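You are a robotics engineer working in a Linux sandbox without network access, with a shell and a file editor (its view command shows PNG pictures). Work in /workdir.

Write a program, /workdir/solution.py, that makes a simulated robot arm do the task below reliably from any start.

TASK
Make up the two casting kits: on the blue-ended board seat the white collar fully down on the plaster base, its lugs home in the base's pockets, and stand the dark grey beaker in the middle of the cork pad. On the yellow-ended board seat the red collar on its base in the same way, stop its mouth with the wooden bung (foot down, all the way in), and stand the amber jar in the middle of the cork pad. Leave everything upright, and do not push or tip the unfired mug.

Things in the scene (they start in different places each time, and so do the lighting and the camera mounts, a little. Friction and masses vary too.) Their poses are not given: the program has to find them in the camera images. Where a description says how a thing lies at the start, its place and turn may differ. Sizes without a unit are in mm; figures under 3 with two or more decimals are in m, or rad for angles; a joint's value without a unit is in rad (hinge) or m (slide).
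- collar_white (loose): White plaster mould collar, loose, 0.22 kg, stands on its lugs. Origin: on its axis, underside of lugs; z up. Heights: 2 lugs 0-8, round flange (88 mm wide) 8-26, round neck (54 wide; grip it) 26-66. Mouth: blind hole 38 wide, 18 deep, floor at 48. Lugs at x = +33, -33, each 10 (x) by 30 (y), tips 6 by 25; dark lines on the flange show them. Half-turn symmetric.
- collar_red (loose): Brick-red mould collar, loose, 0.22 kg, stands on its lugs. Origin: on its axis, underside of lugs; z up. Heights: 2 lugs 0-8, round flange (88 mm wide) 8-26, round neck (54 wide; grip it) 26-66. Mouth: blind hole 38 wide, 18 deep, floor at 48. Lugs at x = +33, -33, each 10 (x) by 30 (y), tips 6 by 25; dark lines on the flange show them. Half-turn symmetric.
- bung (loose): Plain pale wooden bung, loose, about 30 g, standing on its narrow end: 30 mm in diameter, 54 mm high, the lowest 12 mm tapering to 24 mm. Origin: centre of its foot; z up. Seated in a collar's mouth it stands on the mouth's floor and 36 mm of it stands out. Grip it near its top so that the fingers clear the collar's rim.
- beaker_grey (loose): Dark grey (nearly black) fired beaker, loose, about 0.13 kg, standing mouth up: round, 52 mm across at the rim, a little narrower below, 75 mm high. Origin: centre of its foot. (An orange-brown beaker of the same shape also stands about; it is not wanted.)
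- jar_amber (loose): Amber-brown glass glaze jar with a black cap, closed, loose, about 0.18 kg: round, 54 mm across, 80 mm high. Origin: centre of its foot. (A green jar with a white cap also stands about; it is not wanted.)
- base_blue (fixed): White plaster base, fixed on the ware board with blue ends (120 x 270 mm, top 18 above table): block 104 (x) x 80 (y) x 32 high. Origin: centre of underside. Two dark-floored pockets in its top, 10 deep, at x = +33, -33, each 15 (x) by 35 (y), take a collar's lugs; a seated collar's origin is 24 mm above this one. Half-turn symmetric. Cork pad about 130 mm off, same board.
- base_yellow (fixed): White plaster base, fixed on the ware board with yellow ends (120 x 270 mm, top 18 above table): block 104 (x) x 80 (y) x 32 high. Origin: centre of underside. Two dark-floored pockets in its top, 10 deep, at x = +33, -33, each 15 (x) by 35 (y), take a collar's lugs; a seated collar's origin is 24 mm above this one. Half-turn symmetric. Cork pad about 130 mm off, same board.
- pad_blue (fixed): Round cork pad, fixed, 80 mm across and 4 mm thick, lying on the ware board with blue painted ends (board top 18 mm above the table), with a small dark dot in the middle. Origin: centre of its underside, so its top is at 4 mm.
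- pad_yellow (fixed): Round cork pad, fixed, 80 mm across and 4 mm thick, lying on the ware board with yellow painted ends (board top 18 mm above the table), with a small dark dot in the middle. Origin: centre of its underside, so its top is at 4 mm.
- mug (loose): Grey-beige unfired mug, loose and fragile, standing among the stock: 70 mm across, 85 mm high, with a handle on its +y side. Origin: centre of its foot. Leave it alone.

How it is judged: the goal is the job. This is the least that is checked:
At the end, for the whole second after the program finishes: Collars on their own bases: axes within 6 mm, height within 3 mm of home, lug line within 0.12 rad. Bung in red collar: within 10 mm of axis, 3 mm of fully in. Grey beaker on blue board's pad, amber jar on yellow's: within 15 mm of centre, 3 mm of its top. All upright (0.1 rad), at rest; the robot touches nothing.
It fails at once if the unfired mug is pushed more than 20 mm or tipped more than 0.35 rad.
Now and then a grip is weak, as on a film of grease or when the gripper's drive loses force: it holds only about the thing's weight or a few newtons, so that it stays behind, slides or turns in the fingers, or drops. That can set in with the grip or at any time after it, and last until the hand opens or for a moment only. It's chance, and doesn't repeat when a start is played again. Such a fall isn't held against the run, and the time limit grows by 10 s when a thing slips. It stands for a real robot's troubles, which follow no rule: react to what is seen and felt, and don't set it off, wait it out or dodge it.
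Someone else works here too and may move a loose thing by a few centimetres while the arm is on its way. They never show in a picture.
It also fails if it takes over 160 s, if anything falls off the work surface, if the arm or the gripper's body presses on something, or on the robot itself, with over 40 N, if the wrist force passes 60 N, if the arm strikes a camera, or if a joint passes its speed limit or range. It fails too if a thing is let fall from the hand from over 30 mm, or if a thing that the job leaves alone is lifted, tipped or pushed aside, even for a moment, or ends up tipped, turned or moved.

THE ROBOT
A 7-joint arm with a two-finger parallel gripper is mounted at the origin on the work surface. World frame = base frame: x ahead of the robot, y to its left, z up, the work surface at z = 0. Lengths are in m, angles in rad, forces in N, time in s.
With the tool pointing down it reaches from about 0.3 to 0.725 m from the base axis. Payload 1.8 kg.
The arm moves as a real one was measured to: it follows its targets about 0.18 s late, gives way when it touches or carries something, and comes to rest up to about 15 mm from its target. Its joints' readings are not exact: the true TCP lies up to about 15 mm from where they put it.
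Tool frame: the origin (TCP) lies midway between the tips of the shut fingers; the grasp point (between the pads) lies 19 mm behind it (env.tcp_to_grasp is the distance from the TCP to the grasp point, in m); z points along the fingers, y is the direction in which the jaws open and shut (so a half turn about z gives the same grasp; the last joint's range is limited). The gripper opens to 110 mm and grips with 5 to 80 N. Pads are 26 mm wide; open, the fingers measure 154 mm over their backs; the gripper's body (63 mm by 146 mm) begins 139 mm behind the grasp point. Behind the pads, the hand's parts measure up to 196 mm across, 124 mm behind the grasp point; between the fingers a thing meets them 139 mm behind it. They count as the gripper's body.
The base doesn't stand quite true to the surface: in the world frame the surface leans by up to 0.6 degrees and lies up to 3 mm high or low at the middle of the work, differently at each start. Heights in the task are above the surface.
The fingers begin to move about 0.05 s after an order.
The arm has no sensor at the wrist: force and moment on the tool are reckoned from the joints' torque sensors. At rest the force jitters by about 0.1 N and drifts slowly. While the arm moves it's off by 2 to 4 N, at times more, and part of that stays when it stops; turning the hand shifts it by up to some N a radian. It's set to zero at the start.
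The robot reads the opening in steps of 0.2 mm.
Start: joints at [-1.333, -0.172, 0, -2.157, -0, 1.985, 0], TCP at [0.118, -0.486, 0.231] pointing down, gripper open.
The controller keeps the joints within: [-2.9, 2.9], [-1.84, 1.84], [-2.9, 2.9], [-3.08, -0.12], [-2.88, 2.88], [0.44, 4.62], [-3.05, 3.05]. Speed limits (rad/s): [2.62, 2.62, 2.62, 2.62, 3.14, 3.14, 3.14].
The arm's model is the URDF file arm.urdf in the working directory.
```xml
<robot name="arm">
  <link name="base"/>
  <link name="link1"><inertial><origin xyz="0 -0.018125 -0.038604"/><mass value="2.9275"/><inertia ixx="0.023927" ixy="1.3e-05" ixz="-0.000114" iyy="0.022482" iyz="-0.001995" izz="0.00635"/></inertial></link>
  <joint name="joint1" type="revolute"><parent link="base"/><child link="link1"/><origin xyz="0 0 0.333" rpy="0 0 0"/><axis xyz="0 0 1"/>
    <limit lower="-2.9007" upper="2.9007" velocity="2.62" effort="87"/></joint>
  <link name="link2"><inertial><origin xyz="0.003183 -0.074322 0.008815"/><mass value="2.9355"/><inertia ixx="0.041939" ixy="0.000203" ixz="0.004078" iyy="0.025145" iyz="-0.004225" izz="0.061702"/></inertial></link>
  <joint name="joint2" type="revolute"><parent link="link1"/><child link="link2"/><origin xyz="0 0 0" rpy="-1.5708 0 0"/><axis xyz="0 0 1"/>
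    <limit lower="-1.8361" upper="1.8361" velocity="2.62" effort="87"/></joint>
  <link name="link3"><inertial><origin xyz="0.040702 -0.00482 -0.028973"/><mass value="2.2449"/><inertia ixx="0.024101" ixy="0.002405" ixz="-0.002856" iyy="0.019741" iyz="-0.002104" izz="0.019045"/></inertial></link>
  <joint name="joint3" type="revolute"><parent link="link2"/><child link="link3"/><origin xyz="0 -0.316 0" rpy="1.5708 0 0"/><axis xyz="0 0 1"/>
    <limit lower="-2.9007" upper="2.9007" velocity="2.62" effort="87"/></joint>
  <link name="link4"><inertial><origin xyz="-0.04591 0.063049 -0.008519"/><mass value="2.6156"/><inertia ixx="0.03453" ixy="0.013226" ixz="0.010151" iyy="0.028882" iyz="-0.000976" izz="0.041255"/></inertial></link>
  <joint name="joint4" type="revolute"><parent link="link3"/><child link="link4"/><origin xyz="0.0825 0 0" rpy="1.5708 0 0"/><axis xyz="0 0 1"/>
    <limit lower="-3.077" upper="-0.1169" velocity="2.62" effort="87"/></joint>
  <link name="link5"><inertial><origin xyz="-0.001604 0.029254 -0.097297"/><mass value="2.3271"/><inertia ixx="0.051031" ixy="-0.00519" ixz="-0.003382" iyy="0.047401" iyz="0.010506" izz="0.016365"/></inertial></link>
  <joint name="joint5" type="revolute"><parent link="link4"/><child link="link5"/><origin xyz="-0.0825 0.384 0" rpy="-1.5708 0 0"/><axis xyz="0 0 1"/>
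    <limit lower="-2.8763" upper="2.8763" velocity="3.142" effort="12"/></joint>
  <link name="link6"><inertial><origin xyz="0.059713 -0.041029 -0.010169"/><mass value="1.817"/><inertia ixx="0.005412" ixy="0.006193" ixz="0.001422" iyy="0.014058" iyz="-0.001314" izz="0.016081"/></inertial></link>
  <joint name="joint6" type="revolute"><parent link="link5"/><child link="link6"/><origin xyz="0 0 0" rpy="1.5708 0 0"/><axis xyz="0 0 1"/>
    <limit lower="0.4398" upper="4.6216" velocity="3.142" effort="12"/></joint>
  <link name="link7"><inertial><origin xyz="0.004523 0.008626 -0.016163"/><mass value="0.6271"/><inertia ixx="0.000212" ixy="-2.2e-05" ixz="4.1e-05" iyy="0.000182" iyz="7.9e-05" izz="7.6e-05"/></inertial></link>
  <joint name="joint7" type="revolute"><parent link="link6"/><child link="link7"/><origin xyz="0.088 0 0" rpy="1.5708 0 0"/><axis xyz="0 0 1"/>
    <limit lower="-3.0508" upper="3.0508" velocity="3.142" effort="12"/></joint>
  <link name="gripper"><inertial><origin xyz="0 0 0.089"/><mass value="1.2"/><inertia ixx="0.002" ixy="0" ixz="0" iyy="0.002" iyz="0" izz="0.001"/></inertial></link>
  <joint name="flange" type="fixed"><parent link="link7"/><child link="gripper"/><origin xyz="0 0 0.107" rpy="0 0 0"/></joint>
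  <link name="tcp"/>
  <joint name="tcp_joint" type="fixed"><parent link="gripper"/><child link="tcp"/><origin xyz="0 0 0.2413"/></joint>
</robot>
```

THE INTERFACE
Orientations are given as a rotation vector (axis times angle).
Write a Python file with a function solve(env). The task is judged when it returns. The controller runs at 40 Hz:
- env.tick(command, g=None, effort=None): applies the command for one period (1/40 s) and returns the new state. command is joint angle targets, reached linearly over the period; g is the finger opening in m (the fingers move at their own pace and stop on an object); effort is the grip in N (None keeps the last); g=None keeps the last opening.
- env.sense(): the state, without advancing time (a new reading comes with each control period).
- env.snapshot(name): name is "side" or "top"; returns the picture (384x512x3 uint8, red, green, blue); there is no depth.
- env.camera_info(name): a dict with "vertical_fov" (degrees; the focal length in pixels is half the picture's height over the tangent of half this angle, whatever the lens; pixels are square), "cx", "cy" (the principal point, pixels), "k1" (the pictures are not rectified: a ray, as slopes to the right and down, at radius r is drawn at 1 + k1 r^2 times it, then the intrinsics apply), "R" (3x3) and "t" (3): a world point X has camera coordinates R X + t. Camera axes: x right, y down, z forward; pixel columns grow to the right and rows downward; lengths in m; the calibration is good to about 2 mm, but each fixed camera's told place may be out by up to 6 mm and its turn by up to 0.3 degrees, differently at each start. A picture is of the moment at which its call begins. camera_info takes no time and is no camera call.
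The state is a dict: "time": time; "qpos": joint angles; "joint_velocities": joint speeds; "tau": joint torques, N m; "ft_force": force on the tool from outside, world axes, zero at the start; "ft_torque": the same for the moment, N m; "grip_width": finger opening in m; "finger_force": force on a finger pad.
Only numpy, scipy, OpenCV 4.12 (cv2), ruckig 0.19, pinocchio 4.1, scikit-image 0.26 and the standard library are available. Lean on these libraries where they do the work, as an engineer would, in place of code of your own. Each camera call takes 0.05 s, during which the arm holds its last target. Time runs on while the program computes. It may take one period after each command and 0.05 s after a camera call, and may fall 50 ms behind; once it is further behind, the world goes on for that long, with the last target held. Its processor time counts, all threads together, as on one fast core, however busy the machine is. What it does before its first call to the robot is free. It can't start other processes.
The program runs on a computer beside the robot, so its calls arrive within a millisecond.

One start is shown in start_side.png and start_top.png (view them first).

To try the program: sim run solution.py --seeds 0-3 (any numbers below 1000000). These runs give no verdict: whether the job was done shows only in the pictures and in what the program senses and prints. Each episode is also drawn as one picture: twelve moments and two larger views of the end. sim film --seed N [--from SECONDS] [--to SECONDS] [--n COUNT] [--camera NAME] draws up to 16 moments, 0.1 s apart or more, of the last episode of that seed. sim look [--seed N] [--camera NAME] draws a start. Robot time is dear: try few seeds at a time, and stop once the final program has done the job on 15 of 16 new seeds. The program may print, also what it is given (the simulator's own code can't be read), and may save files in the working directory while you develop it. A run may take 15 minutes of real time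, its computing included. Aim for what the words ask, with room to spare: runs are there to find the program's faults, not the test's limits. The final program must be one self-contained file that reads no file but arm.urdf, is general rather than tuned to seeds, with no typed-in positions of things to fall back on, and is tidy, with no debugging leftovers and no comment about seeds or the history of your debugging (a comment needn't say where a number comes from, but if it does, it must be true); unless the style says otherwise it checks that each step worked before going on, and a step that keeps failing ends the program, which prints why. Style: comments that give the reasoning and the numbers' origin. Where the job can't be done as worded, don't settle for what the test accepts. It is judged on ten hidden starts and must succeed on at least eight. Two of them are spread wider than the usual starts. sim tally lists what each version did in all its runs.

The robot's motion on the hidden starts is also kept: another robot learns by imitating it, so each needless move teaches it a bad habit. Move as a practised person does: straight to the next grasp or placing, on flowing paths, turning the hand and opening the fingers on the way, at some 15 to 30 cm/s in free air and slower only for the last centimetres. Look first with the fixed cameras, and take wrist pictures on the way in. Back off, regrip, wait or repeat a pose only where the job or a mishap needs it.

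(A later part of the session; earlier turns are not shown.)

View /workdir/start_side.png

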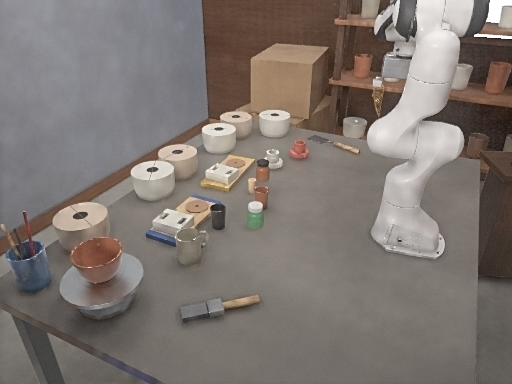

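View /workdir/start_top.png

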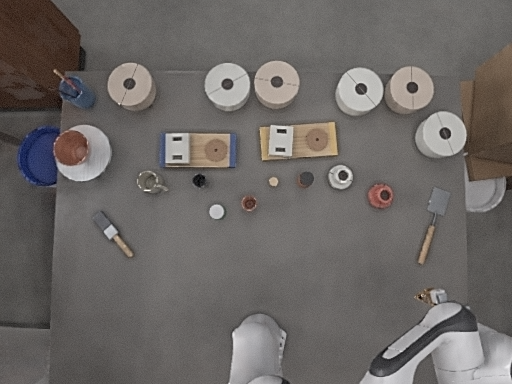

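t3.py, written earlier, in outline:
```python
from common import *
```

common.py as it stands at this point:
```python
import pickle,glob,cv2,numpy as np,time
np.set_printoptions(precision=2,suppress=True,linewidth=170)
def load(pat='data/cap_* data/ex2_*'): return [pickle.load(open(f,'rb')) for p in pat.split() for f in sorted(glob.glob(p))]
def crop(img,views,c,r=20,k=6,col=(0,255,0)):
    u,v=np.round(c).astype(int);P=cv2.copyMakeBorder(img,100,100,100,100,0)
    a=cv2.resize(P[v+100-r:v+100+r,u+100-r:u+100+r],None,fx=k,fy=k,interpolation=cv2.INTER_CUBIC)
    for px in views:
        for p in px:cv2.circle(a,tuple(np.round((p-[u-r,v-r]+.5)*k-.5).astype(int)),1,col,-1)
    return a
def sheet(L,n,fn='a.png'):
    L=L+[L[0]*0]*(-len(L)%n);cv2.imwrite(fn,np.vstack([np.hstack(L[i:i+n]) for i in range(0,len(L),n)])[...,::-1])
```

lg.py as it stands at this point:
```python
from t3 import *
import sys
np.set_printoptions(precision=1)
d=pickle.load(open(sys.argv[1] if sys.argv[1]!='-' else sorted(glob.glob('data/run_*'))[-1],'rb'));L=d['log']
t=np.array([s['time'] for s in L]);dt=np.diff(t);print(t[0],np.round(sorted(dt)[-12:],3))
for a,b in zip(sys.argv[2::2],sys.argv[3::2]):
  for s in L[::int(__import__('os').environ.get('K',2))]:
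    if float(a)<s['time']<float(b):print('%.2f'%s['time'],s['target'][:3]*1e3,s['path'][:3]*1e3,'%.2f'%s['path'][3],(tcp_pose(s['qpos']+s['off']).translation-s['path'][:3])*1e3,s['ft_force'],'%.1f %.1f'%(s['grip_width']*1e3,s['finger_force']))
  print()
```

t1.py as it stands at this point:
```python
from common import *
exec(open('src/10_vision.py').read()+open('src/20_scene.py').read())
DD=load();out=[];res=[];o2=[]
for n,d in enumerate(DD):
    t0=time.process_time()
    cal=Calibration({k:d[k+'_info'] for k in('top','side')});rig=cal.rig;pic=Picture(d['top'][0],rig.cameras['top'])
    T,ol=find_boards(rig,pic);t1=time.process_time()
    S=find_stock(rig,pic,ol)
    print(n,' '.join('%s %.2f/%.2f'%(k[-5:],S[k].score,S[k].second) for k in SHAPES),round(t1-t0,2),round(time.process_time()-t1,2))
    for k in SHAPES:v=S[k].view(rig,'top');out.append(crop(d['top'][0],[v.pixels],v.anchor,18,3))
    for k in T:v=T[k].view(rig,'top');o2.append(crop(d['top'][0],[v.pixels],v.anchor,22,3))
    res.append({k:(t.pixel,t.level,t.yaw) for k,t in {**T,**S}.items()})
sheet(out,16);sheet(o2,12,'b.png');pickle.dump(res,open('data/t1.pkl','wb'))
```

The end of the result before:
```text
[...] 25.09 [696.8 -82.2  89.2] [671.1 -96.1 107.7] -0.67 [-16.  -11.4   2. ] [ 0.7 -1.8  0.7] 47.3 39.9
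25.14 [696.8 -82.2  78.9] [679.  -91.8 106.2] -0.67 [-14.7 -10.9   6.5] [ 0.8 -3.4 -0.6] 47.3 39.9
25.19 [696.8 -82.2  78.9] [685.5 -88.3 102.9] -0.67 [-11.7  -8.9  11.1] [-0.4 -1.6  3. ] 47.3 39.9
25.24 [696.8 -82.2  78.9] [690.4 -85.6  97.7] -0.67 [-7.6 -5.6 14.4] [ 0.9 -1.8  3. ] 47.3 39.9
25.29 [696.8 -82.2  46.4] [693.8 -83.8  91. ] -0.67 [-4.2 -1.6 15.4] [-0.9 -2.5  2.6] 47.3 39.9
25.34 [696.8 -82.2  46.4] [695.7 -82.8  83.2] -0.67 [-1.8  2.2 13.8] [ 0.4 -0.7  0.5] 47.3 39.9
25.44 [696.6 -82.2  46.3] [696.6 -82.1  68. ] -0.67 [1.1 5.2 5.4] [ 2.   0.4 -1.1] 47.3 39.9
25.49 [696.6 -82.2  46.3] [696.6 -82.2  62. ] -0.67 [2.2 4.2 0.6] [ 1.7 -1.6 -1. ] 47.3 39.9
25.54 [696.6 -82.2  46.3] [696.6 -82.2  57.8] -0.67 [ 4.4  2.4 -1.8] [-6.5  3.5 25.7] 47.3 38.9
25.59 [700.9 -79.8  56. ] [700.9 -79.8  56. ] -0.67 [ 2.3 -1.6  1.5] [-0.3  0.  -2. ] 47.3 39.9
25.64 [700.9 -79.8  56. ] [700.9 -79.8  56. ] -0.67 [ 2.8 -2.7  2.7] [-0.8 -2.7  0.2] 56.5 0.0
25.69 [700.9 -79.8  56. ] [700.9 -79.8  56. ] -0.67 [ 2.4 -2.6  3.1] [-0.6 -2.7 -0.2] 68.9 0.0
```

```bash
cd /workdir; cat > id4.py <<'E'
import pickle,glob,numpy as np
from scipy.optimize import least_squares
exec(open('kin.py').read())
np.set_printoptions(precision=3,suppress=True,linewidth=160)
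h=.005;N=32;S=[]
for fn in sorted(glob.glob('data/ex*')+glob.glob('data/run_*'))[:6]:
    L=pickle.load(open(fn,'rb'))['log'];t=np.array([s['time'] for s in L]);q,c,v,f=[np.array([s[k] for s in L]) for k in('qpos','cmd','joint_velocities','ft_force')]
    T=np.c_[t-.0249,t].ravel();C=np.stack([np.r_[c[:1],c[:-1]],c],1).reshape(-1,7);o=np.argsort(T);T,C=T[o],C[o]
    for i in range(6,len(t)-50,24):
        if np.abs(f[i:i+N+6]).max()>5 or any(s.get('held') for s in L[i:i+N]) or ('ex1' in fn and t[i]>20):continue
        ts=t[i]+np.arange(-40,161)*h;I=lambda x,y,X:np.stack([np.interp(x,y,X[:,j]) for j in range(7)],1)
        Q=I(ts[40:],t,q);V=I(ts[40:],t,v)
        S.append((I(ts,T,C),Q,V[0],np.repeat([pin.crba(M,D,x).copy() for x in Q[::4]],4,0),np.repeat([jac(x) for x in Q[::4]],4,0),np.repeat([pin.nonLinearEffects(M,D,x,w).copy()-pin.computeGeneralizedGravity(M,D,x) for x,w in zip(Q[::4],V[::4])],4,0)))
C,Q,V0,MM,J,NL=[np.array(x) for x in zip(*S)];print(len(S))
A=np.einsum('snki,snkj->snij',J[:,:,:3],J[:,:,:3]);B=np.einsum('snki,snkj->snij',J[:,:,3:],J[:,:,3:])
P0=np.r_[40,30,50,25,35,25,10, 400,12, 6,6,7,6,3,2.7,1.5, 35,1.5, .66,1.16,.5,1.18,.4,.43,.41,[0]*7,[.1]*7,.048]
def sim(P):
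    K=np.diag(P[:7])+P[7]*A[:,::4]+P[8]*B[:,::4];Dm=np.diag(P[9:16])+P[16]*A[:,::4]+P[17]*B[:,::4]
    Mi=np.linalg.inv(MM[:,::4]+np.diag(P[32:39])+h*Dm);k=int(P[-1]/h);a=P[-1]/h-k
    q=Q[:,0].copy();v=V0.copy();R=[];f=np.zeros_like(v)
    for n in range(160):
        m=n//4;c=(1-a)*C[:,41+n-k]+a*C[:,40+n-k];mi=Mi[:,m]
        tau=np.einsum('sij,sj->si',K[:,m],c-q)-np.einsum('sij,sj->si',Dm[:,m],v)-P[25:32]-NL[:,n]
        v=v+np.einsum('sij,sj->si',mi,tau*h+f)
        for j in range(7):
            nf=np.clip(f[:,j]-v[:,j]/mi[:,j,j],-P[18+j]*h,P[18+j]*h);v=v+mi[:,:,j]*(nf-f[:,j])[:,None];f[:,j]=nf
        q=q+v*h
        if n%10==9:R.append(q-Q[:,n+1])
    return np.array(R)*1e3
print(sim(P0).std((0,1)))
sc=np.abs(P0)+.3;sc[-1]=.05
P=P0+sc*least_squares(lambda x:np.r_[sim(P0+sc*x).ravel(),x*8],np.zeros(len(P0)),loss='soft_l1',f_scale=1.,diff_step=1e-3,max_nfev=25).x
print(P[:9],P[9:18],P[18:25],P[25:32],P[32:39],P[39:],sim(P).std((0,1)),sep='\n');np.save('data/plant.npy',P)
E
export OMP_NUM_THREADS=1 OPENBLAS_NUM_THREADS=1; time python3 id4.py
```

```bash
cd /workdir; cat > t8.py <<'E'
from t3 import *
import re
src=''.join(open('src/'+f).read() for f in('10_vision.py','20_scene.py'))
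DD=load();EP=[]
for d in DD:
    cal=Calibration({k:d[k+'_info'] for k in('top','side')});rig=cal.rig;P={k:Picture(d[k][0],rig.cameras[k]) for k in('top','side')}
    T,ol=find_boards(rig,P['top']);P['top'].screen(ol);T.update(find_stock(rig,P['top'],P['side']));P['top'].screen([])
    for k,t in T.items():
        if re.search('base|collar|jar|bung',k):
            v=t.view(cal.rig,'side');s,vis,sf=P['side'].search(v,(6,5));i=s.argmax();st,cov=P['side'].fit(v,sf[i])
            if s[i]>.55:cal.update(lambda g:g.cameras['side'].project(t.pose(g).act(t.shape.centre)),v.anchor+st,cov+.15**2*np.eye(2))
    EP.append((cal.rig,P,T))
def test(tag,key,sh,level=0):
    E=[];W=[];SC=[]
    for rig,P,T in EP:
      for k in T:
        if key not in k:continue
        px=[]
        for o in((0,0),(1,0),(0,-1),(-1,1)):
            t=Thing(sh,'top',T[k].pixel+o,level);v=t.view(rig,'top');s,_,sf=P['top'].search(v,(3,3));t.pixel=t.pixel+sf[s.argmax()];px.append(t.settle(rig,P['top']).pixel)
        W.append(np.abs(px-np.mean(px,0)).max());SC.append(s.max());v=t.view(rig,'side');st,_=P['side'].fit(v,(0,0));st,_=P['side'].fit(v,st);E.append(st)
    print(tag,'wobble',np.percentile(W,[50,90,100]),'side',np.median(E,0),np.percentile(np.abs(E),[50,90],axis=0).T.ravel(),'score',np.mean(SC).round(2))
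for foot in(21,22):
  for top in(25,26):
    test(('solid',foot,top),'beaker_grey',Shape((lathe((foot,0),(top,75)),'black')))
    for r in(18,20,22):test((foot,top,r),'beaker_grey',Shape((lathe((foot,0),(top,75)),'black'),(lathe((r,74.5),(r,75.5)),'black')))
for r in(2.5,3,4,5,6):test(('pad',r),'pad',Shape((lathe((40,3),(40,4)),'cork'),(lathe((r,3.5),(r,4.5)),'hole')),.018)
for k in('jar_amber','bung','collar_red','collar_white','mug'):test(k,k,SHAPES[k])
E
export OMP_NUM_THREADS=1 OPENBLAS_NUM_THREADS=1; python3 t8.py
```

```text
110
[ 2.79   3.527  1.408  2.767  2.799  9.283 11.574]
[ 85.02  100.447  63.352  40.05   43.488  71.908   9.431 306.37   12.029]
[13.252 17.487  5.287  9.915  2.987  8.316  1.408 21.68   1.636]
[1.012 2.286 1.04  1.874 1.103 1.141 0.457]
[ 0.057  0.115  0.075 -0.26   0.439 -0.297 -0.107]
[-0.112  0.851  0.082  0.241  0.091  0.275  0.033]
[0.057]
[1.15  1.392 0.794 2.069 0.081 1.534 3.013]

real	0m26.704s
user	0m26.139s
sys	0m0.492s
```

```text
('solid', 21, 25) wobble [0.   0.48 2.89] side [-0.12  0.03] [0.31 0.93 0.21 0.61] score 0.81
(21, 25, 18) wobble [0.  1.4 2.8] side [ 0.09 -0.08] [0.66 1.17 0.27 0.77] score 0.79
(21, 25, 20) wobble [0.   0.64 1.09] side [ 0.15 -0.01] [0.39 0.87 0.22 0.73] score 0.84
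(21, 25, 22) wobble [0.   0.17 0.48] side [ 0.04 -0.  ] [0.16 0.45 0.16 0.41] score 0.85
('solid', 21, 26) wobble [0.   1.31 2.81] side [-0.27 -0.04] [0.46 1.25 0.29 0.58] score 0.77
(21, 26, 18) wobble [0.   1.03 1.38] side [-0.02 -0.12] [0.49 1.43 0.26 0.7 ] score 0.76
(21, 26, 20) wobble [0.   0.72 1.3 ] side [-0.01  0.01] [0.39 1.1  0.25 0.76] score 0.8
(21, 26, 22) wobble [0.   0.57 3.79] side [0.06 0.02] [0.2  0.43 0.16 0.42] score 0.83
('solid', 22, 25) wobble [0.   0.29 2.96] side [ 0.03 -0.15] [0.23 0.8  0.29 0.89] score 0.8
(22, 25, 18) wobble [0.   1.33 1.58] side [ 0.08 -0.21] [0.57 1.06 0.34 0.86] score 0.79
(22, 25, 20) wobble [0.   0.69 2.14] side [-0.01 -0.02] [0.29 0.69 0.37 0.64] score 0.82
(22, 25, 22) wobble [0.   0.12 4.43] side [ 0.09 -0.  ] [0.19 0.57 0.18 0.37] score 0.86
('solid', 22, 26) wobble [0.   1.52 2.82] side [ 0.05 -0.04] [0.43 0.81 0.24 0.54] score 0.76
(22, 26, 18) wobble [0.   1.37 5.58] side [ 0.12 -0.23] [0.57 1.14 0.36 0.63] score 0.75
(22, 26, 20) wobble [0.   1.06 3.96] side [ 0.13 -0.04] [0.32 0.79 0.32 0.55] score 0.79
(22, 26, 22) wobble [0.   0.68 0.92] side [0.05 0.01] [0.19 0.52 0.17 0.48] score 0.82
('pad', 2.5) wobble [0.   0.   1.39] side [-0.37  0.61] [0.62 1.2  0.61 1.12] score 0.76
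('pad', 3) wobble [0.   0.   1.55] side [-0.32  0.53] [0.57 1.2  0.53 1.08] score 0.76
('pad', 4) wobble [0.   0.   0.18] side [-0.26  0.58] [0.56 1.1  0.58 1.1 ] score 0.76
('pad', 5) wobble [0.   0.   0.22] side [-0.28  0.62] [0.5  1.06 0.62 1.05] score 0.77
('pad', 6) wobble [0.   0.   0.65] side [-0.35  0.62] [0.51 1.05 0.62 1.05] score 0.77
jar_amber wobble [0.   0.   0.02] side [-0.1   0.01] [0.14 0.33 0.09 0.21] score 0.79
bung wobble [0. 0. 0.] side [-0.08 -0.05] [0.09 0.25 0.06 0.25] score 0.98
collar_red wobble [0.   0.   2.37] side [-0.01  0.07] [0.1  0.22 0.09 0.29] score 0.82
collar_white wobble [0.   0.   0.01] side [ 0.   -0.06] [0.12 0.23 0.1  0.22] score 0.96
mug wobble [0.   0.01 2.34] side [-0.03 -0.18] [0.13 0.35 0.21 0.46] score 0.63
```

```bash
cd /workdir; cat > sur.py <<'E'
import numpy as np, itertools
from ruckig import *
from multiprocessing import Pool
exec(open('kin.py').read())
np.set_printoptions(precision=1,suppress=True,linewidth=160)
P=np.load('data/plant.npy')
KQ=np.diag(P[:7]);KX=np.diag([P[7]]*3+[P[8]]*3);DQ=np.diag(P[9:16]);DX=np.diag([P[16]]*3+[P[17]]*3);FR=P[18:25];AR=np.diag(P[32:39].clip(0))
def run(kp,kd,ki,ff,lam,delay=.057,fs=1.,ks=1.):
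    q=ik(np.array([.45,-.3,.06]),down(0),np.array([-.5,0,0,-2,0,2,0.]));v=np.zeros(7);qd=q.copy();hist=[(-1,q.copy())];t=0;I=np.zeros(7)
    otg=Ruckig(4,.025);ip=InputParameter(4);op=OutputParameter(4);ip.current_position=[.45,-.3,.06,0];ip.max_velocity=[.25,.25,.2,1.2];ip.max_acceleration=[.7,.7,.7,3];ip.max_jerk=[4,4,4,15];ip.synchronization=Synchronization.No
    out=[];vd=np.zeros(7);H=[qd]*5;E=[];kk=0;c=q.copy()
    for tg in [(.45,-.3,.14,0),(.68,.1,.14,1),(.68,.1,.06,1),(.5,.3,.14,1),(.62,.2,.07,1),(.38,.0,.14,-.5),(.38,.0,.04,-.5),(.384,.0,.04,-.5)]:
        ip.target_position=list(tg);n=0
        while n<14:
            if otg.update(ip,op)==Result.Finished:n+=1
            op.pass_to_input(ip);x=np.array(op.new_position);qn=ik(x[:3],down(x[3]),qd);vn=(qn-qd)/.025;a=(vn-vd)/.025;vd=vn;qd=qn;kk+=1
            H.append(qd);e=H[-4]-q;ev=(H[-3]-H[-5])/.05-v
            J=jac(q);K=KQ+J.T@KX@J;Dm=DQ+J.T@DX@J;Mm=pin.crba(M,D,q)+AR
            if kk%12 not in(1,2):
                I+=ki*.025*e
                c=qd+np.linalg.solve(K,Dm@vd+Mm@a+ff*FR*np.tanh((vd+lam*e)/.02))+kp*e+kd*ev+I+(kk%12==0)*.025*vd
            hist.append((t+.025,c));hist=hist[-8:];T=[h[0] for h in hist];C=np.array([h[1] for h in hist])
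            E.append(np.linalg.norm((J@e)[:3]))
            Mi=np.linalg.inv(Mm+ks*Dm*.005)
            for k in range(5):
                t+=.005;cc=np.array([np.interp(t-delay,T,C[:,j]) for j in range(7)])
                v=v+Mi@(ks*K@(cc-q)-ks*Dm@v-P[25:32])*.005;f=np.zeros(7)
                for it in range(3):
                    for j in range(7):
                        nf=np.clip(f[j]-v[j]/Mi[j,j],-FR[j]*fs*.005,FR[j]*fs*.005);v=v+Mi[:,j]*(nf-f[j]);f[j]=nf
                q=q+v*.005
            if n in(3,8,13):out.append(np.linalg.norm(fk(q)[0]-x[:3])*1e3)
    o=np.array(out).reshape(-1,3);return np.r_[o.mean(0),o.max(),np.mean(E)*1e3,np.max(E)*1e3]
def f(a):
    r=np.array([run(*a),run(*a,.068,.75,1.2),run(*a,.046,1.25,.8)]);return a,r.mean(0),r.max(0)
if __name__=='__main__':
  R=Pool(4).map(f,list(itertools.product((.3,.8,1.4),(0,.05,.1),(1,3),(.7,.9),(0,3))))
  for r in sorted(R,key=lambda r:r[1][:3].sum()+r[1][4])[:14]:print(*r)
  print([r for r in R if r[0]==(.8,0,3,.7,3)])
E
export OMP_NUM_THREADS=1 OPENBLAS_NUM_THREADS=1; time python3 sur.py
```

```bash
cd /workdir; cat > prof.py <<'E'
from common import *
import cProfile,pstats
exec(open('dev.py').read())
dbg=lambda *a:None
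d=pickle.load(open(sorted(glob.glob('data/run_*'))[-1],'rb'))
class Env:
    def snapshot(s,n):return d['shots'][n=='side'][2]
    def camera_info(s,n):return d[n+'_info']
class A:
    opening=.11
    def snapshot(s,c):return s.im,s.state['qpos']
t=time.process_time();sc=Scene(Env());print(time.process_time()-t);a=A()
def go():
  for n,st,im in d['shots'][2:10]:
    a.im=im;a.state=st;a.time=st['time'];t=time.process_time();sc.look(a,n,list(SHAPES) if n=='top' else['collar_red']);print(n,round(time.process_time()-t,3))
go();cProfile.run('go()','/tmp/p');pstats.Stats('/tmp/p').sort_stats('cumtime').print_stats(18)
E
export OMP_NUM_THREADS=1 OPENBLAS_NUM_THREADS=1; python3 prof.py | cut -c1-130
```

```text
(1.4, 0.1, 1, 0.9, 3) [1.3 1.  1.  2.2 1.6 5.3] [1.4 1.4 1.4 2.4 1.9 7.2]
(0.8, 0.1, 1, 0.9, 3) [1.2 1.  1.1 2.1 1.7 5.5] [1.4 1.4 1.4 2.9 2.1 7.6]
(1.4, 0.1, 3, 0.9, 3) [1.4 1.1 1.1 2.4 1.7 5.5] [1.6 1.5 1.4 2.4 2.  7.4]
(1.4, 0.1, 3, 0.7, 3) [1.4 1.1 1.  2.8 1.7 6.6] [1.9 1.7 1.6 3.4 2.2 8.6]
(0.8, 0.05, 1, 0.9, 3) [1.3 1.1 1.1 2.2 1.8 5.8] [1.8 1.7 1.7 3.2 2.5 8.3]
(1.4, 0.1, 1, 0.7, 3) [1.3 1.2 1.1 2.6 1.7 6.3] [1.8 1.8 1.7 3.5 2.2 8.2]
(1.4, 0.05, 1, 0.9, 3) [1.3 1.2 1.1 2.4 1.8 5.9] [1.5 1.5 1.5 2.9 2.3 8.1]
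(0.8, 0.1, 3, 0.9, 3) [1.4 1.1 1.2 2.5 1.8 5.3] [1.9 1.9 1.8 3.2 2.4 7.4]
(1.4, 0.1, 1, 0.9, 0) [1.4 1.3 1.2 2.3 1.7 5.7] [1.5 1.5 1.5 2.6 1.9 7.5]
(0.8, 0.1, 1, 0.7, 3) [1.3 1.2 1.2 2.5 1.8 6.3] [1.8 1.8 1.8 3.9 2.4 8.7]
(1.4, 0.05, 1, 0.7, 3) [1.4 1.2 1.1 2.6 1.9 6.9] [1.8 1.6 1.6 3.2 2.4 8.9]
(0.8, 0.1, 1, 0.9, 0) [1.3 1.3 1.3 2.2 1.7 5.6] [1.6 1.5 1.5 3.1 2.2 8. ]
(0.8, 0.05, 1, 0.7, 3) [1.3 1.2 1.2 2.3 2.  7. ] [1.7 1.7 1.7 3.6 2.6 9.4]
(0.8, 0.1, 1, 0.7, 0) [1.3 1.3 1.3 2.6 1.8 6.4] [1.8 1.8 1.8 4.2 2.5 9. ]
[((0.8, 0, 3, 0.7, 3), array([2. , 1.6, 1.5, 3.5, 2.7, 7.1]), array([2.9, 2.5, 2.3, 4.1, 3.6, 8.8]))]

real	0m26.120s
user	1m35.889s
sys	0m0.077s
```

```text
1.213045873
top 0.12
side 0.019
side 0.018
top 0.055
side 0.012
side 0.012
top 0.043
side 0.012
top 0.08
side 0.015
side 0.015
top 0.07
side 0.014
side 0.014
top 0.053
side 0.014
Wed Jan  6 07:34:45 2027    /tmp/p

         81287 function calls (81275 primitive calls) in 0.275 seconds

   Ordered by: cumulative time
   List reduced from 258 to 18 due to restriction <18>

   ncalls  tottime  percall  cumtime  percall filename:lineno(function)
        1    0.000    0.000    0.275    0.275 {built-in method builtins.exec}
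        1    0.000    0.000    0.275    0.275 <string>:1(<module>)
        1    0.000    0.000    0.275    0.275 /workdir/prof.py:13(go)
        8    0.001    0.000    0.274    0.034 <string>:740(look)
       29    0.002    0.000    0.200    0.007 <string>:713(follow)
       76    0.027    0.000    0.066    0.001 <string>:262(fit)
       21    0.000    0.000    0.060    0.003 <string>:362(settle)
       79    0.009    0.000    0.048    0.001 <string>:173(__init__)
        8    0.017    0.002    0.044    0.006 <string>:207(__init__)
       37    0.006    0.000    0.042    0.001 <string>:235(search)
      163    0.025    0.000    0.035    0.000 <string>:83(hides)
        8    0.000    0.000    0.028    0.004 <string>:691(sight)
       29    0.003    0.000    0.027    0.001 <string>:665(cover)
     5949    0.026    0.000    0.026    0.000 {method 'reduce' of 'numpy.ufunc' objects}
       42    0.000    0.000    0.026    0.001 <string>:355(view)
      351    0.003    0.000    0.021    0.000 <string>:349(pose)
      177    0.007    0.000    0.020    0.000 <string>:245(total)
      702    0.012    0.000    0.016    0.000 <string>:161(locate)
```

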